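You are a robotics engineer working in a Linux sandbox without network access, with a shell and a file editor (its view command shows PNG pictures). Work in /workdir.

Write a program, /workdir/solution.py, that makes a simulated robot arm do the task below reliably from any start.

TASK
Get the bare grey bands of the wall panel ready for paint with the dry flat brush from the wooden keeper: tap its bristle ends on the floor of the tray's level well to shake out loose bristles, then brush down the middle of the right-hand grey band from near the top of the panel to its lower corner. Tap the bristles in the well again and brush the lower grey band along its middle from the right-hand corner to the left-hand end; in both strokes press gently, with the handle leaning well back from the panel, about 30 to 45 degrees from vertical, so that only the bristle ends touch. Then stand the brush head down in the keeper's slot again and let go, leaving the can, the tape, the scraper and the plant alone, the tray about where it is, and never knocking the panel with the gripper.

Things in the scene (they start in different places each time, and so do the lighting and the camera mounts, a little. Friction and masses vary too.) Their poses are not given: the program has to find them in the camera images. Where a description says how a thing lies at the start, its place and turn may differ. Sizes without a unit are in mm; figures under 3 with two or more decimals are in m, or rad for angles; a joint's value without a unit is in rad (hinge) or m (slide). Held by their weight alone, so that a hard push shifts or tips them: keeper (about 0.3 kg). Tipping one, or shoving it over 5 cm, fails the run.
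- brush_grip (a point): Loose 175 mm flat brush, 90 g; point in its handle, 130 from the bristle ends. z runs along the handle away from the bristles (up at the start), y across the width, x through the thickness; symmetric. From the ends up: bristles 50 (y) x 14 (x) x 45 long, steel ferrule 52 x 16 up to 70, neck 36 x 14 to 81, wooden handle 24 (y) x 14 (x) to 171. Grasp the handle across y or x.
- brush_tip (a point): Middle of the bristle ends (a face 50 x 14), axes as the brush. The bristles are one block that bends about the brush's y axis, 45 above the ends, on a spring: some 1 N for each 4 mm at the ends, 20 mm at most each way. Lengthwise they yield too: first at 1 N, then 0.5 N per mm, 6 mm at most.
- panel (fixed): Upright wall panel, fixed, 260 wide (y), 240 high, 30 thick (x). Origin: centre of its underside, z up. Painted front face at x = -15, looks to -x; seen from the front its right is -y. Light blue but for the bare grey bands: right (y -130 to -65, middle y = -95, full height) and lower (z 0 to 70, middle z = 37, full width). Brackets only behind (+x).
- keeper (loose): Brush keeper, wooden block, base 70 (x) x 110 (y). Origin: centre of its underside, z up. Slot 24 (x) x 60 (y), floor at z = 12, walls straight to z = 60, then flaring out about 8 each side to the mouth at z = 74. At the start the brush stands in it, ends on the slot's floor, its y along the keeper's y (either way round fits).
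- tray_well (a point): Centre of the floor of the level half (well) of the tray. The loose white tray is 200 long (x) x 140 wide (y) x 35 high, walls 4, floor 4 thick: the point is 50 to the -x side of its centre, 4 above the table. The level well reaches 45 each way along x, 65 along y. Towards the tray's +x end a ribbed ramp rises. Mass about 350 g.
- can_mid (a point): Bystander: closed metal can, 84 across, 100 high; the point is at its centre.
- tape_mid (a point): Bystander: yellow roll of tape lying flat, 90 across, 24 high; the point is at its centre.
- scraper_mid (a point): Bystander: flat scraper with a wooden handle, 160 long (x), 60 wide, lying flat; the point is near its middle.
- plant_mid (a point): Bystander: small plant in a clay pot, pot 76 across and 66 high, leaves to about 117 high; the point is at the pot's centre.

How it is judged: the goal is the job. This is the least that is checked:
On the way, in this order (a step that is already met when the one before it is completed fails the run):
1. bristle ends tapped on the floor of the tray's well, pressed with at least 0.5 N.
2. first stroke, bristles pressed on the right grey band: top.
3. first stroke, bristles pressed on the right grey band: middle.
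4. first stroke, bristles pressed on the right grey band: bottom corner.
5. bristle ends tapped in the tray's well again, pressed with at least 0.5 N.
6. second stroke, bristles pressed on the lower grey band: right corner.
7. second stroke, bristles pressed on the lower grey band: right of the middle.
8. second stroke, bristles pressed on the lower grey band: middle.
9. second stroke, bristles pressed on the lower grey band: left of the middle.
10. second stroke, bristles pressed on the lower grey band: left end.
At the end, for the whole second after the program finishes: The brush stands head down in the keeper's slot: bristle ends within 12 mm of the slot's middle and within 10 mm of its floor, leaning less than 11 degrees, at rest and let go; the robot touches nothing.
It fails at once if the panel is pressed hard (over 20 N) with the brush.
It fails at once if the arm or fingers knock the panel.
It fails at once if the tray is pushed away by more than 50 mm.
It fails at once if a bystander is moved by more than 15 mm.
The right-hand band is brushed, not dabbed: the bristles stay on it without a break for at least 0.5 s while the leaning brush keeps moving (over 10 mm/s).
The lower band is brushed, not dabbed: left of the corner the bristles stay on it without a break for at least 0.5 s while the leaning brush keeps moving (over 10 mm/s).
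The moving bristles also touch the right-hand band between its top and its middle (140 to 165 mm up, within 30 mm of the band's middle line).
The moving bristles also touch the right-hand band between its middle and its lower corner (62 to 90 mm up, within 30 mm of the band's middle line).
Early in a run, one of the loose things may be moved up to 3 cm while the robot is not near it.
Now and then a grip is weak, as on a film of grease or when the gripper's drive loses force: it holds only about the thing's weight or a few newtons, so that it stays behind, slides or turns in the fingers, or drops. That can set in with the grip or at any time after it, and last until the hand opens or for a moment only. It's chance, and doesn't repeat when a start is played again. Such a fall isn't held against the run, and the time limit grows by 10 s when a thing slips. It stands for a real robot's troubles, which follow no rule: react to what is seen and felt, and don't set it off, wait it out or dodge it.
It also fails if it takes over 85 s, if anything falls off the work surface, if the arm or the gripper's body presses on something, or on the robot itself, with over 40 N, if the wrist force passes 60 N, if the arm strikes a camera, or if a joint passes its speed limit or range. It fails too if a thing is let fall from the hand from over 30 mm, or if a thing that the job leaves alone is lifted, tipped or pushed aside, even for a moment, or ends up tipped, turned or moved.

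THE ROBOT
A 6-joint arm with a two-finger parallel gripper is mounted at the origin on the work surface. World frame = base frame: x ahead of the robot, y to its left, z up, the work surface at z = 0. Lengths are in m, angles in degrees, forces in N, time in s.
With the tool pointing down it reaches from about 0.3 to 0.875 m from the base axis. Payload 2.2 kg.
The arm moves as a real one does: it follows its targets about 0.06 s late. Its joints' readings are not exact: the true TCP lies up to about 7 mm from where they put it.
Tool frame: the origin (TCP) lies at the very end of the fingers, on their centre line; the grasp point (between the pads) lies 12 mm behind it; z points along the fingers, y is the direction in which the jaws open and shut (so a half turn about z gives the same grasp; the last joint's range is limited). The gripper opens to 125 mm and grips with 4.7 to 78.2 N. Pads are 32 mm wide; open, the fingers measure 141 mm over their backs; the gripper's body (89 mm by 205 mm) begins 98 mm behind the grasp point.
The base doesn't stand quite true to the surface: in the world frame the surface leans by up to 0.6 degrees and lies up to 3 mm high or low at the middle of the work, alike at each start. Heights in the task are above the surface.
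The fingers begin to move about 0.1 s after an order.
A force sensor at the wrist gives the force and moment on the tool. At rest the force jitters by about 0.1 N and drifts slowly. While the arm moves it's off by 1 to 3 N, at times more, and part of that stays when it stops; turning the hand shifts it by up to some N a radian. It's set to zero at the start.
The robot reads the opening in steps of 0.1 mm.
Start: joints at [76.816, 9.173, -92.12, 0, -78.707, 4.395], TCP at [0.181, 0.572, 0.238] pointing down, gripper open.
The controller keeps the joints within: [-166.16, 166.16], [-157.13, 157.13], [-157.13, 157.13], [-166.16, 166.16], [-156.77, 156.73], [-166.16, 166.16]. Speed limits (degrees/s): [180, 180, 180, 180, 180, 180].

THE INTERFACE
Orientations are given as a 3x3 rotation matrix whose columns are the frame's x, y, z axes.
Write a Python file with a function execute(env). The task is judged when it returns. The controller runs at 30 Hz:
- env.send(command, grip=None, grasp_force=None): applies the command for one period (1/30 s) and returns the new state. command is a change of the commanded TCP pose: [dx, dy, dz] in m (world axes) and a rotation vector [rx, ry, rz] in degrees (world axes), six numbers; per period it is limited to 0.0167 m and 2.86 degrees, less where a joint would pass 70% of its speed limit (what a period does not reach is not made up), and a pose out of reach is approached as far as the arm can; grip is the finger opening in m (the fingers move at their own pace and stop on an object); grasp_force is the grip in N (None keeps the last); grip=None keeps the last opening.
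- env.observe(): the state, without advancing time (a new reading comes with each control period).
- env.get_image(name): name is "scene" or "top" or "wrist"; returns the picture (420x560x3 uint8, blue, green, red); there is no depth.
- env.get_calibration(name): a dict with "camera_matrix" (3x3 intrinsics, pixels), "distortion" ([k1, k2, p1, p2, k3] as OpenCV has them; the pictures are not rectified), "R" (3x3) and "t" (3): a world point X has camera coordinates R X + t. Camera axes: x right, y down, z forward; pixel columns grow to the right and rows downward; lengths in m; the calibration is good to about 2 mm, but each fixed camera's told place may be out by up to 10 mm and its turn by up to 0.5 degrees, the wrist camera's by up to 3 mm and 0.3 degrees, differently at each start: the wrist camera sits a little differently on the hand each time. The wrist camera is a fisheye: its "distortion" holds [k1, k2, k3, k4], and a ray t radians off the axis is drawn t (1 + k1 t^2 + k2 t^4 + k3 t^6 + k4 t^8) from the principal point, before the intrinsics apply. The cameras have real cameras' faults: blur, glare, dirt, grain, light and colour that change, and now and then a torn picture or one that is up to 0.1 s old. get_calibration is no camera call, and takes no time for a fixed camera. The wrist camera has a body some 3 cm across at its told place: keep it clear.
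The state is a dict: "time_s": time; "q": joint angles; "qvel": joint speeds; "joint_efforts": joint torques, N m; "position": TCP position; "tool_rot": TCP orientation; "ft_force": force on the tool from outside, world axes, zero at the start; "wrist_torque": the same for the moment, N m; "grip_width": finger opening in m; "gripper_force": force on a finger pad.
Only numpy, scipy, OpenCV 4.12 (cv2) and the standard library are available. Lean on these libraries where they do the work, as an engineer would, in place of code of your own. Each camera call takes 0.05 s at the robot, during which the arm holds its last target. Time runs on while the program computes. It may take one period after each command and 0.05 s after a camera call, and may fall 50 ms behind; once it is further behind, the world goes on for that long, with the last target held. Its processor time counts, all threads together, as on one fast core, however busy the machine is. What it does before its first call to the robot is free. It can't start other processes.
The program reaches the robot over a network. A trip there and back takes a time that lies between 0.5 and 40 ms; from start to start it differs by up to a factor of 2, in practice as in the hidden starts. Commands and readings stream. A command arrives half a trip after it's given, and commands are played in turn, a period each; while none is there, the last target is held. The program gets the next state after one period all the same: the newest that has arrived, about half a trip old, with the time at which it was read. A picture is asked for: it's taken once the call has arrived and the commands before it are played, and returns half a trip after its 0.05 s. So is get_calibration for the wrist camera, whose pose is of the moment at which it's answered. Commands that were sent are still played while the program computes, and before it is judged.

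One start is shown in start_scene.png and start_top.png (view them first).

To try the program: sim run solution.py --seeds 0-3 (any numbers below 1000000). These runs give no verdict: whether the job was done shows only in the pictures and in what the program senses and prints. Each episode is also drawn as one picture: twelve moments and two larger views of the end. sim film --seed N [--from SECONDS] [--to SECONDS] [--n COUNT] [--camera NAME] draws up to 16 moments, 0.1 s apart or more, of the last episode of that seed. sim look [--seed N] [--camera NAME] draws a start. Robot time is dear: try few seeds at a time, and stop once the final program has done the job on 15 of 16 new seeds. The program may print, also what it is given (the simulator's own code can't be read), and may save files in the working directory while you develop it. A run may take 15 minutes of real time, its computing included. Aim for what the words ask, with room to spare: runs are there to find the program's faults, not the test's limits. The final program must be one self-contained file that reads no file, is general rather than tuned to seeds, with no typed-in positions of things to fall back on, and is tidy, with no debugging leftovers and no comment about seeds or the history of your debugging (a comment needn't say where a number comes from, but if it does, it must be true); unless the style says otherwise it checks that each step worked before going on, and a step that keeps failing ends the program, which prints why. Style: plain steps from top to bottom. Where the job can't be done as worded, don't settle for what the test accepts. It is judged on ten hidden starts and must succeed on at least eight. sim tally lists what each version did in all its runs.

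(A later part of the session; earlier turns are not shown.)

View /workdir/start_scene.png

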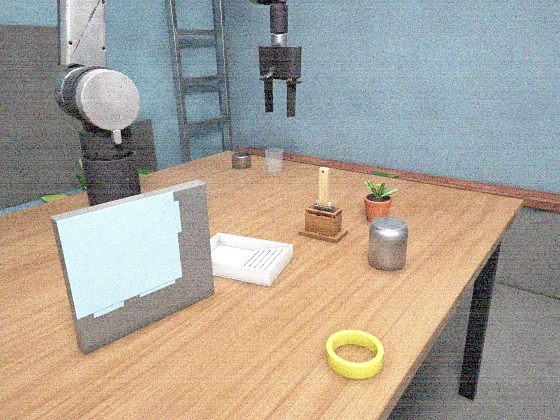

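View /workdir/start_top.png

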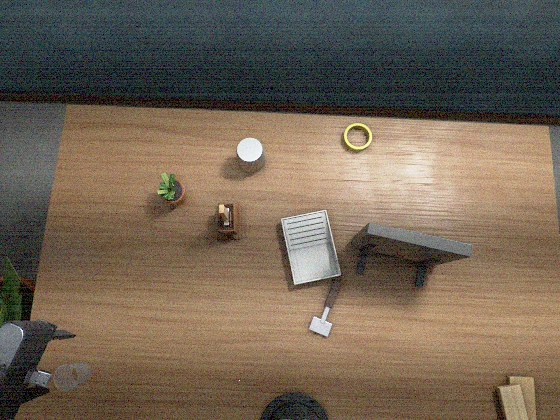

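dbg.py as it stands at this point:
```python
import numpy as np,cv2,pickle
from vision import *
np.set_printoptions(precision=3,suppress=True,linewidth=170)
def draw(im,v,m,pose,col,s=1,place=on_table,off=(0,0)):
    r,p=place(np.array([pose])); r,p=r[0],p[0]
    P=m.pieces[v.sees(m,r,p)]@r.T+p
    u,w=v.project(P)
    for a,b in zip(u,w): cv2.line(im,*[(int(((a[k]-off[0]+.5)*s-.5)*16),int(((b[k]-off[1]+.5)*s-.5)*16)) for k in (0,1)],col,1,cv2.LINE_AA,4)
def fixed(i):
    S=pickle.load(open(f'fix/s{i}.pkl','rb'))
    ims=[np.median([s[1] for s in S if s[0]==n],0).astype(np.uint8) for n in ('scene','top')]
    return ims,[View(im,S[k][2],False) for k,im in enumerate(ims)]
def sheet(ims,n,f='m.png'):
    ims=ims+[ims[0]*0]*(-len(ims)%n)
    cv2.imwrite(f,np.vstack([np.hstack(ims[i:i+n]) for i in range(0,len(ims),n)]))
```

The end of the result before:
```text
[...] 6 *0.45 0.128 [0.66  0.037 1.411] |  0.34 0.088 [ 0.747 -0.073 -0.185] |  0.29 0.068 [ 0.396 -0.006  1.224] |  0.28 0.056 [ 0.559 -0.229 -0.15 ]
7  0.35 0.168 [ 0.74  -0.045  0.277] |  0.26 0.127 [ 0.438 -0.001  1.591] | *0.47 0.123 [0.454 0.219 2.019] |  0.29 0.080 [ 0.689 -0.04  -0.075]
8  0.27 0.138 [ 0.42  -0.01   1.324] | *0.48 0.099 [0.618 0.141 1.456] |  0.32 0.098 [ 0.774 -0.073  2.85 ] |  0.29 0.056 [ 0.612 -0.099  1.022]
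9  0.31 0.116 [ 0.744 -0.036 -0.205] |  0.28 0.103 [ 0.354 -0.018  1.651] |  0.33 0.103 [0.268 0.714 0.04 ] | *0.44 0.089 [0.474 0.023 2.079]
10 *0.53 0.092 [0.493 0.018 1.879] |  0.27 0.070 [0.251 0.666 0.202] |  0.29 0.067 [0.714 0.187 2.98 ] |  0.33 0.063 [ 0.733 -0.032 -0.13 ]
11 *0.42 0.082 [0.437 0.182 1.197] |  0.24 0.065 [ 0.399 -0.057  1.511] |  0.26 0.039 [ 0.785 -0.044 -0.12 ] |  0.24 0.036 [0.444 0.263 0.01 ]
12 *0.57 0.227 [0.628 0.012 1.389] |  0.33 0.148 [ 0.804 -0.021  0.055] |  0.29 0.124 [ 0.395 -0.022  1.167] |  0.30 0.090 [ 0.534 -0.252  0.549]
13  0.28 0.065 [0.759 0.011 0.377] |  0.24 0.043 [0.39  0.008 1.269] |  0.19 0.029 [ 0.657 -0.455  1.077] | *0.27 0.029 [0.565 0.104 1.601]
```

```bash
cd /workdir; cat > arm.py <<'E'


# ---------------------------------------------------------------- the arm
# A hand pose is (x, y, z, yaw, tilt). The hand frame has its origin at the TCP, z back along the
# fingers, y along the jaws' travel and x towards the wrist camera.

RATE = 30
FLIP = np.diag([1.0, -1.0, -1.0])
JOINT_RANGE = np.radians([166.16, 157.13, 157.13, 166.16, 156.7, 166.16])
JOINT_AXES = np.array([(0, 0, 1), (0, 1, 0), (0, -1, 0), (0, 0, 1), (0, -1, 0), (0, 0, 1)], float)
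LINKS = np.array([(0, 0.0159, 0.3396), (0, 0, 0.4041), (0, 0, 0), (0, -0.0618, 0.5444), (0, 0, 0), (0, 0, 0.3934)])


class Failed(Exception):
    """A step did not work and trying again has not helped."""


def solve_joints(pose, q):
    """Joint angles for a hand pose, by Newton steps from q; None if it is too near the arm's limits."""
    goal = frames(*pose[3:]) @ np.diag([-1.0, 1.0, -1.0])
    for _ in range(12):
        rot, at, axes, origins = np.eye(3), np.zeros(3), [], []
        for turn, axis, link in zip(Rotation.from_rotvec(JOINT_AXES * q[:, None]).as_matrix(), JOINT_AXES, LINKS):
            axes.append(rot @ axis)
            origins.append(at)
            rot = rot @ turn
            at = at + rot @ link
        error = np.r_[pose[:3] - at, cv2.Rodrigues(goal @ rot.T)[0].ravel()]
        if np.abs(error).max() < 2e-3:
            regular = q[2] < -0.35 and q[4] < -0.25
            return q if regular and (np.abs(q) < JOINT_RANGE - 0.1).all() else None
        jacobian = np.hstack([np.cross(axes, at - origins), axes]).T
        step = np.linalg.lstsq(jacobian, error, rcond=None)[0]
        q = q + step / max(1, np.abs(step).max() / 0.4)
    return None


def hand_solids(opening):
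    """Fingers, body, camera and wrist as boxes in the hand frame."""
    half = opening / MM / 2
    return [box(34, (half, half + 10), (0, 110)), box(34, (-half - 10, -half), (0, 110)),
            box(89, 205, (110, 200)), box((50, 95), 70, (180, 230)), box(110, 110, (200, 450))]


def lean_on(pose, point):
    """The hand pose that brings a point of the hand frame to the place given in `pose`."""
    return np.r_[pose[:3] - frames(*pose[3:]) @ point, pose[3:]]


class Arm:
    def __init__(self, env):
        self.env = env
        self.state = env.observe()
        self.wrenches = []
        self.grip, self.grip_force = self.state["grip_width"], GRIP_FORCE
        self.sync()

    def sync(self):
        """At rest: take the measured pose as the one commanded."""
        self.sent = self.state["position"], self.state["tool_rot"]
        hand = self.state["tool_rot"] @ FLIP
        self.pose = np.r_[self.sent[0], np.arctan2(-hand[0, 1], hand[1, 1]), np.arctan2(-hand[2, 0], hand[2, 2])]

    def step(self, pose):
        place, rot = pose[:3].copy(), frames(*pose[3:]) @ FLIP
        turn = Rotation.from_matrix(rot @ self.sent[1].T).as_rotvec(degrees=True)
        self.state = self.env.send(np.r_[place - self.sent[0], turn], self.grip, self.grip_force)
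        self.sent, self.pose = (place, rot), pose.copy()
        self.wrenches.append(np.r_[self.state["ft_force"], self.state["wrist_torque"]])

    def wait(self, seconds):
        for _ in range(round(seconds * RATE)):
            self.step(self.pose)

    def wrench(self, count):
        return np.mean(self.wrenches[-count:], 0)

    def move(self, *stops, point=np.zeros(3), speed=0.4, blend=0.33):
        """Carry a point of the hand through the stops, rounding the corners."""
        stops = np.array([lean_on(self.pose, -point), *stops])
        legs = np.diff(stops, axis=0)
        times = np.r_[0, np.cumsum(np.maximum(np.linalg.norm(legs[:, :3], axis=1) / speed,
                                              np.linalg.norm(legs[:, 3:], axis=1) / 1.3) + 1e-6)]
        window = np.hanning(round(blend * RATE) + 4)[1:-1]
        ticks = np.arange(1 - len(window), times[-1] * RATE + len(window)) / RATE
        path = [np.convolve(np.interp(ticks, times, axis), window / window.sum(), "valid") for axis in stops.T]
        for pose in np.transpose(path):
            self.step(lean_on(pose, point))

    def view(self, name, count=2):
        """A view from the median of a few pictures."""
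        image = np.median([self.env.get_image(name) for _ in range(count)], 0)
        hand = self.state["tool_rot"] @ FLIP, self.state["position"], hand_solids(self.state["grip_width"])[:3]
        return View(image, self.env.get_calibration(name), name == "wrist", [hand])

    def look(self, count=1):
        """Come to rest and take a wrist view."""
        self.wait(0.3)
        view = self.view("wrist", count)
        self.sync()
        return view
E
cat > main0.py <<'E'
GRIP_FORCE=60
B=np.radians(30)
def execute_(env):
    arm=Arm(env)
    top=arm.view('top',3)
    panel=max((search(PANEL,[top],g,.048,.008,g[3]+np.radians([-8,0,8]),1.5) for b,g in blobs(top,.24,greyness,(30,260),2)),key=lambda c:c[0])[1]
    tray=max((search(TRAY,[top],g,.018,.006,g[3]+np.radians([-8,0,8]),1.5) for b,g in blobs(top,.03,whiteness,(200,140),1)),key=lambda c:c[0])[1]
    keeper=max((search(STOCKED,[top],g,.02,.005,np.radians(np.arange(0,180,15)),1.) for b,g in blobs(top,.04,woodwork,(70,100),4)),key=lambda c:c[0])[1]
    w=lambda a:(a+np.pi/2)%np.pi-np.pi/2
    panel[3]=w(panel[3]);tray[3]=w(tray[3]); keeper[3]=keeper[3]%np.pi-np.pi
    print(panel,tray,keeper)
    arm.grip=.06
    arm.move([.3,.45,.33,1,0],[*panel[:2],.34,panel[3],0]); v=arm.look(2)
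    s,panel=search(PANEL,[v],panel,.024,.004,panel[3]+np.radians([-3,0,3])); print(s,panel)
    arm.move([*keeper[:2],.32,keeper[3],0]); v=arm.look(2)
    s,keeper=search(STOCKED,[v],keeper,.04,.004,keeper[3]+np.radians([-10,0,10])); print(s,keeper)
    arm.move([*keeper[:2],.23,keeper[3],0]); v=arm.look(2)
    s,keeper=search(STOCKED,[v],keeper,.01,.002,keeper[3]+np.radians([-4,0,4])); print(s,keeper)
    G=np.array([0,0,.012]); T=G-frames(0,B)@[0,0,.13]
    arm.move([*keeper[:2],.22,keeper[3],-B],point=G); v=arm.look(2)
    arm.move([*keeper[:2],.142,keeper[3],-B],point=G,speed=.15); v=arm.look(2)
    arm.grip=0; arm.wait(.8); v=arm.look(2); print(arm.state)
    arm.move([*keeper[:2],.16,keeper[3],-B],point=T,speed=.15); v=arm.look(2)
    well=tray[:3]+frames(tray[3])@[-.05,0,0]
    arm.move([*well[:2],.16,tray[3],-B],point=T); v=arm.look(2)
    arm.move([*well[:2],.025,tray[3],-B],point=T); v=arm.look(2)
    w0=arm.wrench(5)
    for i in range(70):
        arm.step(arm.pose-[0,0,.0005,0,0])
        if (arm.wrench(3)-w0)[2]>2.5: break
    arm.look(1)
    F=frames(panel[3]); at=lambda n,y,z:panel[:3]*[1,1,0]+F@[.015+n,y,z]
    L=np.radians(38)-B
    arm.move([*well[:2],.3,tray[3],-B],[*at(.04,.095,.3),panel[3],-B],[*at(.025,.095,.22),panel[3],L],point=T); arm.look(2); arm.view('scene');arm.view('top')
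    w0=arm.wrench(5)
    for i in range(70):
        arm.step(arm.pose-np.r_[F[:,0]*.0005,0,0])
        if abs((arm.wrench(2)-w0)[3:]@F[:,1])>.45: break
    arm.look(1); n=(lean_on(arm.pose,-T)[:3]-at(0,0,0))@F[:,0]; print('n',n)
    arm.move([*at(n,.095,.037),panel[3],L],point=T,speed=.06); arm.look(1); arm.view('scene')
    arm.move([*at(n,-.1,.037),panel[3],L],point=T,speed=.06); arm.look(1); arm.view('scene')
    arm.move([*at(.03,-.1,.05),panel[3],L],point=T,speed=.06); arm.look(1)
E
cat > tail.py <<'E'

class Rec:
    def __init__(s,env): s.env=env; s.D={'shots':[],'log':[]}; s.st=None; s.ims=[]
    def observe(s): s.st=s.env.observe(); return s.st
    def send(s,*a,**k):
        s.st=s.env.send(*a,**k); s.D['log'].append(s.st); return s.st
    def get_image(s,n):
        im=s.env.get_image(n); s.ims.append(im); return im
    def get_calibration(s,n):
        c=s.env.get_calibration(n); s.D['shots'].append((n,s.ims,c,s.st)); s.ims=[]; return c
def execute(env):
    import pickle,os,traceback
    np.set_printoptions(precision=4,suppress=True,linewidth=170)
    r=Rec(env)
    try: execute_(r)
    except Exception: print(traceback.format_exc())
    k='%.4f'%env.get_calibration('top')['t'][0]; print('log',k)
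    pickle.dump(r.D,open('data/%s.pkl'%k,'wb'))
E
cat vision.py arm.py main0.py tail.py > dev.py; time sim run dev.py --seeds 4,6
```

```text
seed 4: ran (34.38 s, 1.06 s of it while the program computed)
  peaks (forces smoothed over 0.04 s; joint_speed as a share of its limit): {'wrist_N': 4.79, 'joint_speed': 0.59}
  printed:
    [ 0.5095 -0.3535  0.      0.005 ] [ 0.5193  0.3259  0.     -0.2445] [ 0.6011  0.0789  0.     -1.2572]
    0.4481754298537764 [ 0.5213 -0.3487  0.      0.04  ]
    0.4315478286128733 [ 0.6046  0.0809  0.     -1.2572]
    0.43655450695161785 [ 0.6042  0.0809  0.     -1.2372]
    {'time_s': 11.2583, 'q': array([  29.2289,   16.8254, -104.4744,  -32.1331,  -67.9682,  114.9015]), 'qvel': array([ 0.0208,  0.0814,  0.0349,  0.067 , -0.0692, -0.0878]), 'joint_efforts': array([  0.0535, -42.033 ,  22.6173,  -3.504 ,  -0.2333,   0.1612]), 'position': array([0.6055, 0.0747, 0.1311]), 'tool_rot': array([[ 0.2831, -0.9449,  0.1646],
           [-0.818 , -0.3275, -0.4729],
           [ 0.5007, -0.0007, -0.8656]]), 'ft_force': array([0.6059, 0.8313, 0.3462]), 'wrist_torque': array([0.7517, 0.1964, 0.0198]), 'gripper_force': 59.98079717159271, 'grip_width': 0.023711999999999997}
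    n 0.0035197757240782715
    log 0.0210
seed 6: ran (34.55 s, 1.16 s of it while the program computed)
  peaks (forces smoothed over 0.04 s; joint_speed as a share of its limit): {'wrist_N': 4.9, 'joint_speed': 0.56}
  printed:
    [ 0.615  -0.193   0.     -0.0995] [0.4713 0.3199 0.     0.2592] [ 0.6629  0.0351  0.     -1.7058]
    0.4012531100299093 [ 0.6128 -0.184   0.     -0.0872]
    0.34588438140752836 [ 0.6601  0.0419  0.     -1.7558]
    0.363495147421467 [ 0.6594  0.0418  0.     -1.746 ]
    {'time_s': 11.1833, 'q': array([ 21.5247,  33.5129, -81.4131, -25.5325, -82.6929, 128.8276]), 'qvel': array([ 0.0833,  0.0704, -0.0841, -0.0055,  0.0156, -0.0672]), 'joint_efforts': array([  3.9952, -58.7412,  23.3306,  -3.3794,  -0.5954,   0.1552]), 'position': array([0.6578, 0.0357, 0.1308]), 'tool_rot': array([[-0.1507, -0.9848, -0.0867],
           [-0.852 ,  0.1739, -0.4938],
           [ 0.5013, -0.0005, -0.8652]]), 'ft_force': array([-0.1729, -1.1172,  0.8836]), 'wrist_torque': array([ 0.6501, -0.1679,  0.0519]), 'gripper_force': 59.99320685863495, 'grip_width': 0.023711999999999997}
    n 0.005957141678010348
    log 0.0302
seed 4 drawn, picture: /workdir/pics/film_17_4.png
seed 6 drawn, picture: /workdir/pics/film_17_6.png
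2 run

real	1m13.723s
user	0m0.031s
sys	0m0.021s
```

```bash
cd /workdir; cat >> dbg.py <<'E'
exec(open('arm.py').read())
def load(k):
    D=pickle.load(open(f'data/{k}.pkl','rb')); V=[]
    for n,ims,c,s in D['shots']:
        if not ims: continue
        im=np.median(ims,0).astype(np.uint8)
        v=View(im,c,n=='wrist',[(s['tool_rot']@FLIP,s['position'],hand_solids(s['grip_width'])[:3])]); v.im=im; v.s=s; v.n=n; V.append(v)
    return D,V
E
python3 -c "
from dbg import *
D,V=load('0.0210'); sheet([v.im for v in V[1:]],5)
D,V=load('0.0302'); sheet([v.im for v in V[1:]],5,'m2.png')
"
```

View /workdir/m.png

View /workdir/m2.png

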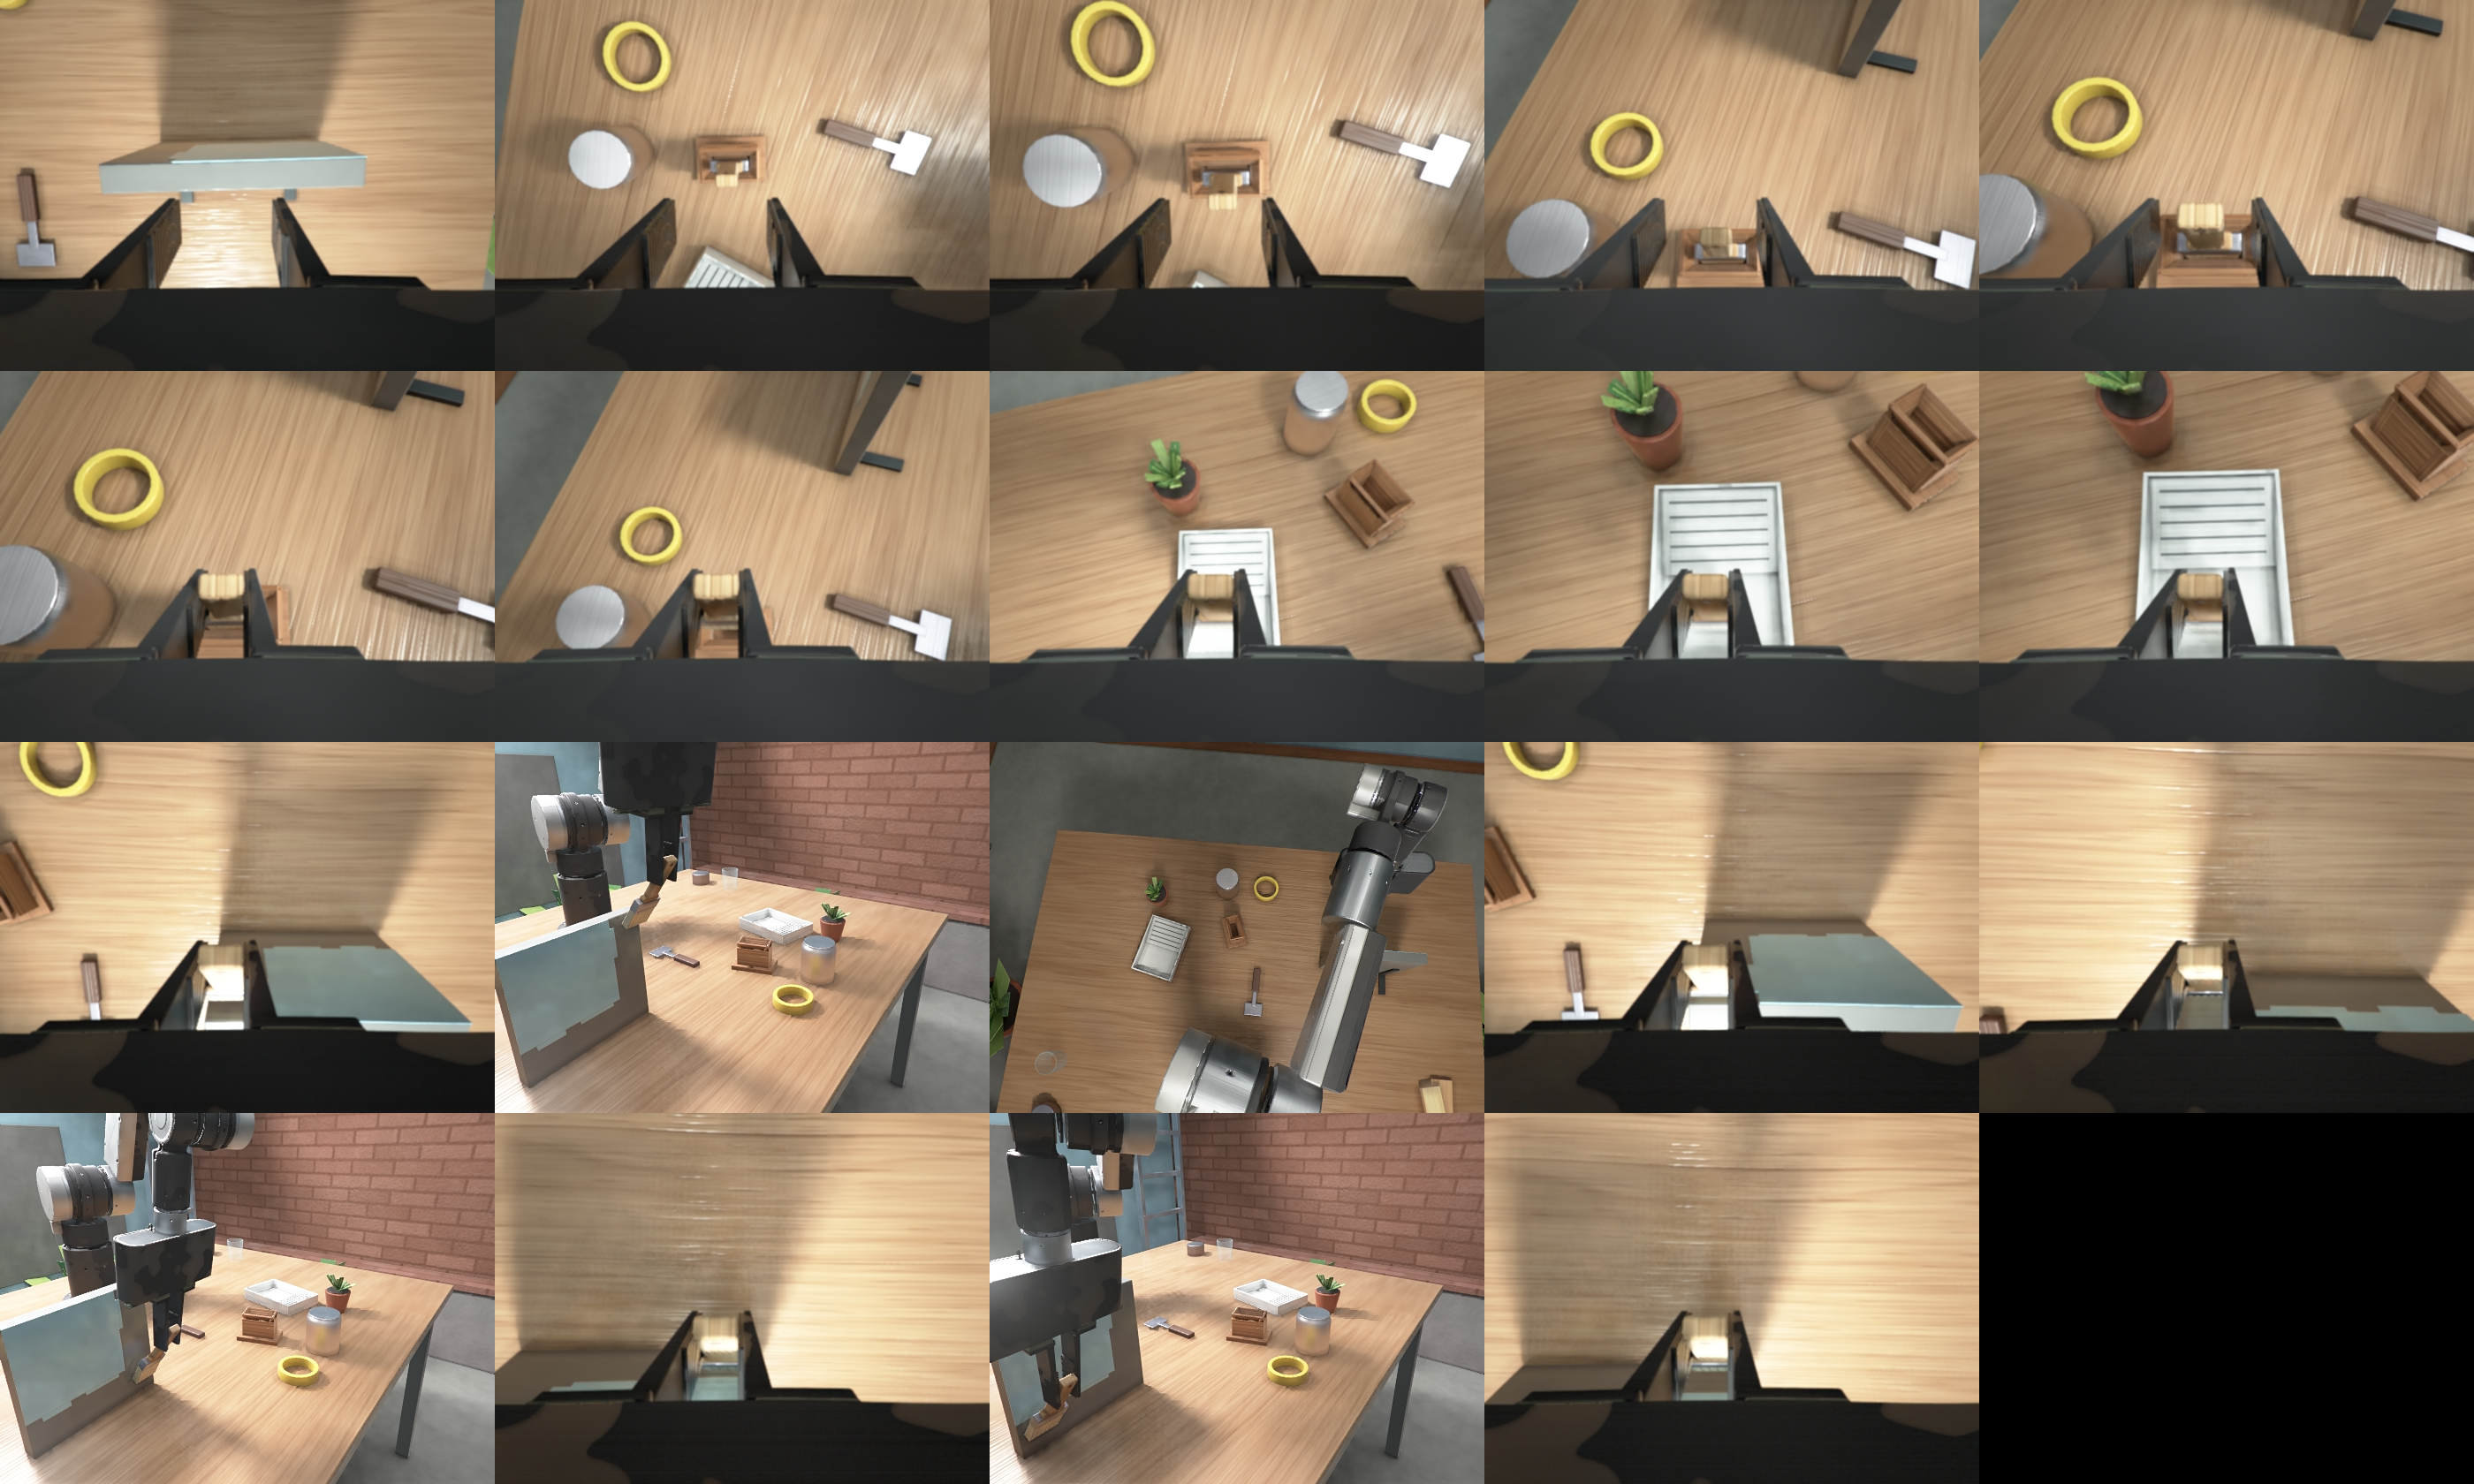

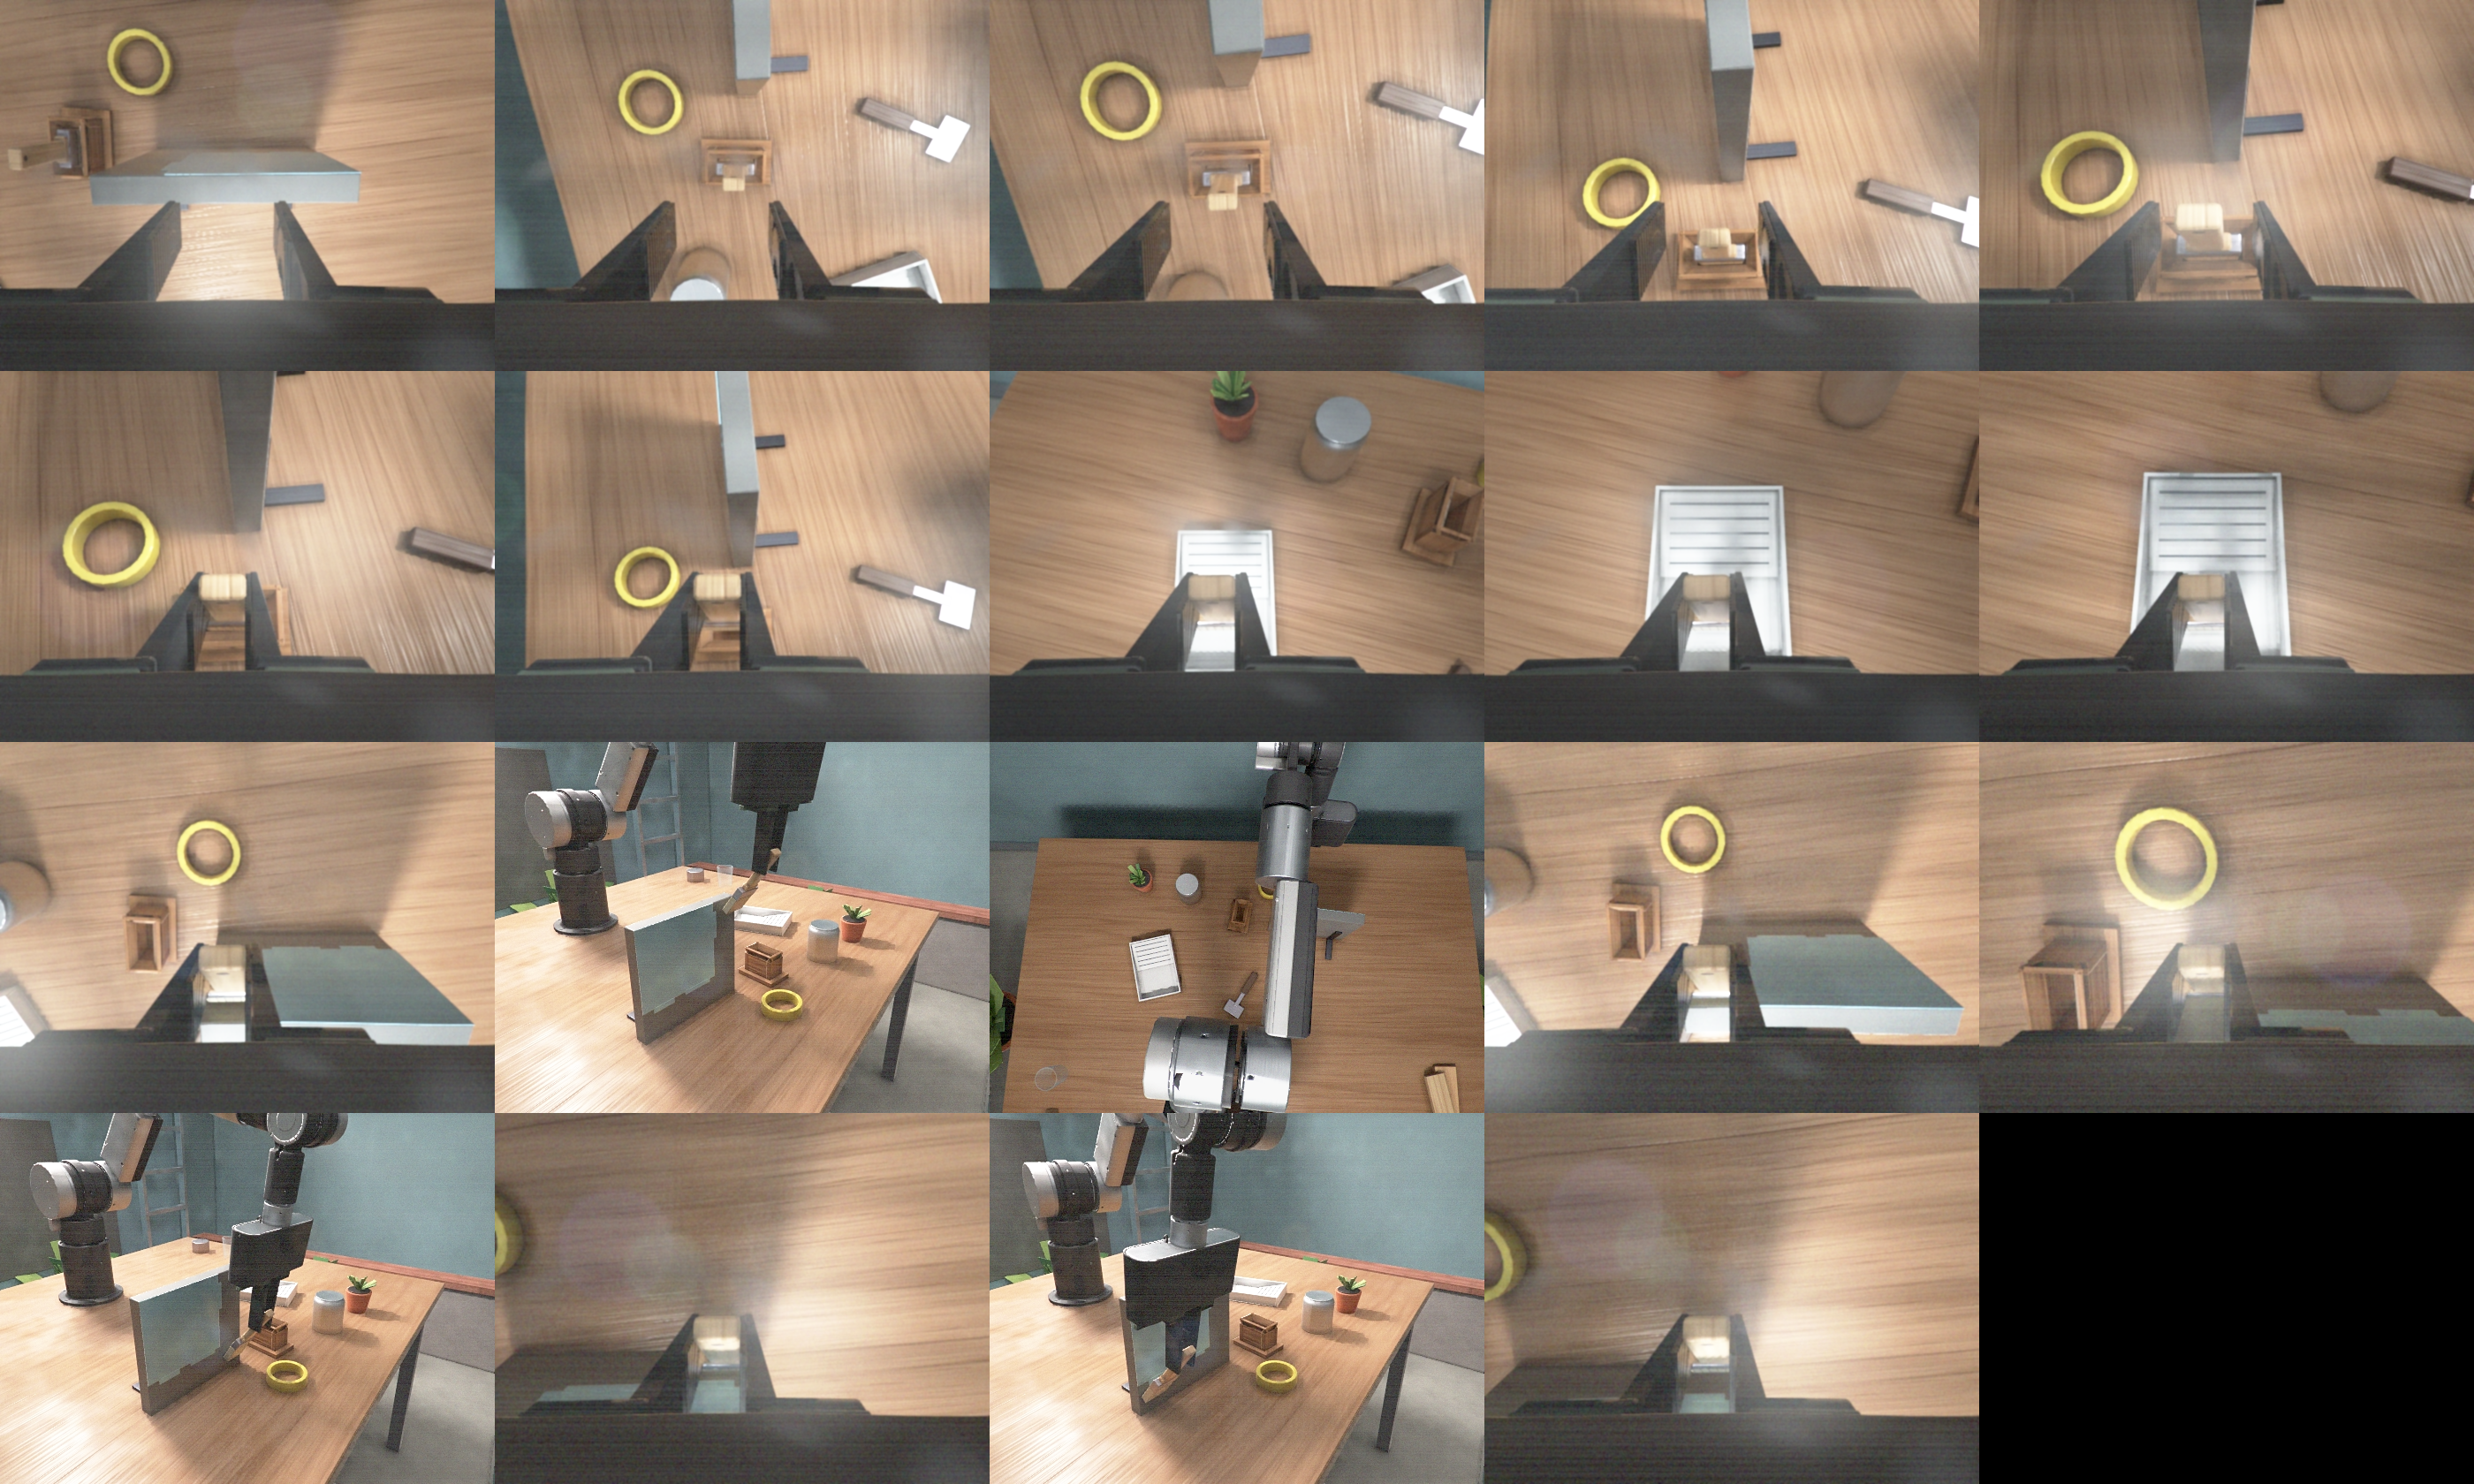

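```bash
cd /workdir; cat > plot.py <<'E'
from dbg import *
import sys
def plot(k,t0=0,t1=100,f='m2.png'):
    D=pickle.load(open(f'data/{k}.pkl','rb')); L=[s for s in D['log'] if t0<=s['time_s']<=t1]
    t=np.array([s['time_s'] for s in L]); W=1800
    H=[s['tool_rot']@FLIP for s in L]; Y=[frames(np.arctan2(-h[0,1],h[1,1])) for h in H]
    rows=[('pos',np.array([s['position'] for s in L]),.1),('F yawframe',np.array([s['ft_force']@y for s,y in zip(L,Y)]),1),('T yawframe',np.array([s['wrist_torque']@y for s,y in zip(L,Y)]),.2),('width cm, force/20, tilt/20',np.array([[s['grip_width']*100,s['gripper_force']/20,np.degrees(np.arctan2(-h[2,0],h[2,2]))/20] for s,h in zip(L,H)]),1)]
    ims=[]
    for n,a,g in rows:
        im=np.full((300,W,3),255,np.uint8); lo,hi=a.min(),a.max(); fy=lambda v:290-(v-lo)/(hi-lo)*280; fx=lambda x:40+(x-t[0])/(t[-1]-t[0])*(W-50)
        for v in np.arange(np.ceil(lo/g),hi/g)*g: cv2.line(im,(0,int(fy(v))),(W,int(fy(v))),(220,)*3); cv2.putText(im,'%.1f'%v,(0,int(fy(v))),0,.4,(0,0,0))
        for x in np.arange(np.ceil(t[0]),t[-1]): cv2.line(im,(int(fx(x)),0),(int(fx(x)),300),(220,)*3); cv2.putText(im,'%d'%x,(int(fx(x)),298),0,.4,(0,0,0))
        for c,col in zip(a.T,[(0,0,255),(0,160,0),(255,0,0)]): cv2.polylines(im,[np.c_[fx(t),fy(c)].astype(np.int32)],False,col,1,cv2.LINE_AA)
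        cv2.putText(im,n,(60,15),0,.5,(0,0,0)); ims.append(im)
    cv2.imwrite(f,np.vstack(ims))
if __name__=='__main__': plot(sys.argv[1],*map(float,sys.argv[2:]))
E
python3 plot.py 0.0210 9 40; cat > t3.py <<'E'
from dbg import *
def zoom(v,m,pose,w=140,place=on_table):
    r,p=place(np.array([pose])); u,q=v.project(m.pieces@r[0].T+p[0]); x=int(np.clip(u.mean()-w/2,0,560-w)); y=int(np.clip(q.mean()-w/2,0,420-w))
    im=cv2.resize(v.im[y:y+w,x:x+w],(490,490),interpolation=cv2.INTER_CUBIC); o=im.copy(); draw(im,v,m,pose,(0,255,0),490/w,place,(x,y)); return cv2.addWeighted(im,.6,o,.4,0)
if __name__=='__main__':
  out=[]
  for k,kp in [('0.0210',[.6042,.0809,0,-1.2372]),('0.0302',[.6594,.0418,0,-1.746])]:
    D,V=load(k); s,p=polish(STOCKED,V[2:6],np.array(kp),[.002,.002,.003,.02]); print(s,p)
    for v in V[2:6]: print(polish(STOCKED,[v],p,[.002,.002,.003,.02]))
    out+=[zoom(V[i],STOCKED,p) for i in (3,4,5)]+[zoom(V[8],KEEPER,p),zoom(V[11],KEEPER,p)]
    H=V[6].s['tool_rot']@FLIP; tip=H.T@(p[:3]+[0,0,.012]-V[6].s['position']); print(tip)
    for i in (7,9,11,15,12):
        v=V[i]; H=v.s['tool_rot']@FLIP
        out.append(zoom(v,BRUSH,np.array([*(v.s['position']+H@[tip[0],0,tip[2]]),np.arctan2(-H[0,1],H[1,1]),np.arctan2(-H[2,0],H[2,2])+np.radians(30)])))
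  sheet(out,5)
E
python3 t3.py
```

View /workdir/m.png

View /workdir/m2.png

```text
0.4440317348120244 [ 0.604  0.081 -0.003 -1.245]
(np.float64(0.43177802144487026), array([ 0.605,  0.081, -0.001, -1.257]))
(np.float64(0.44145176354569093), array([ 0.604,  0.082, -0.006, -1.225]))
(np.float64(0.0), array([ 0.589,  0.066, -0.025, -1.395]))
(np.float64(0.14927521206083752), array([ 0.602,  0.079, -0.008, -1.235]))
[-0.067  0.001 -0.102]
0.3640702777107013 [ 0.66   0.043 -0.005 -1.756]
(np.float64(0.360724190182687), array([ 0.661,  0.044, -0.012, -1.723]))
(np.float64(0.3812922156463567), array([ 0.66 ,  0.046, -0.017, -1.736]))
(np.float64(0.0), array([ 0.645,  0.028, -0.027, -1.906]))
(np.float64(0.12418981960841588), array([ 0.658,  0.041, -0.005, -1.756]))
[-0.068  0.001 -0.103]
```

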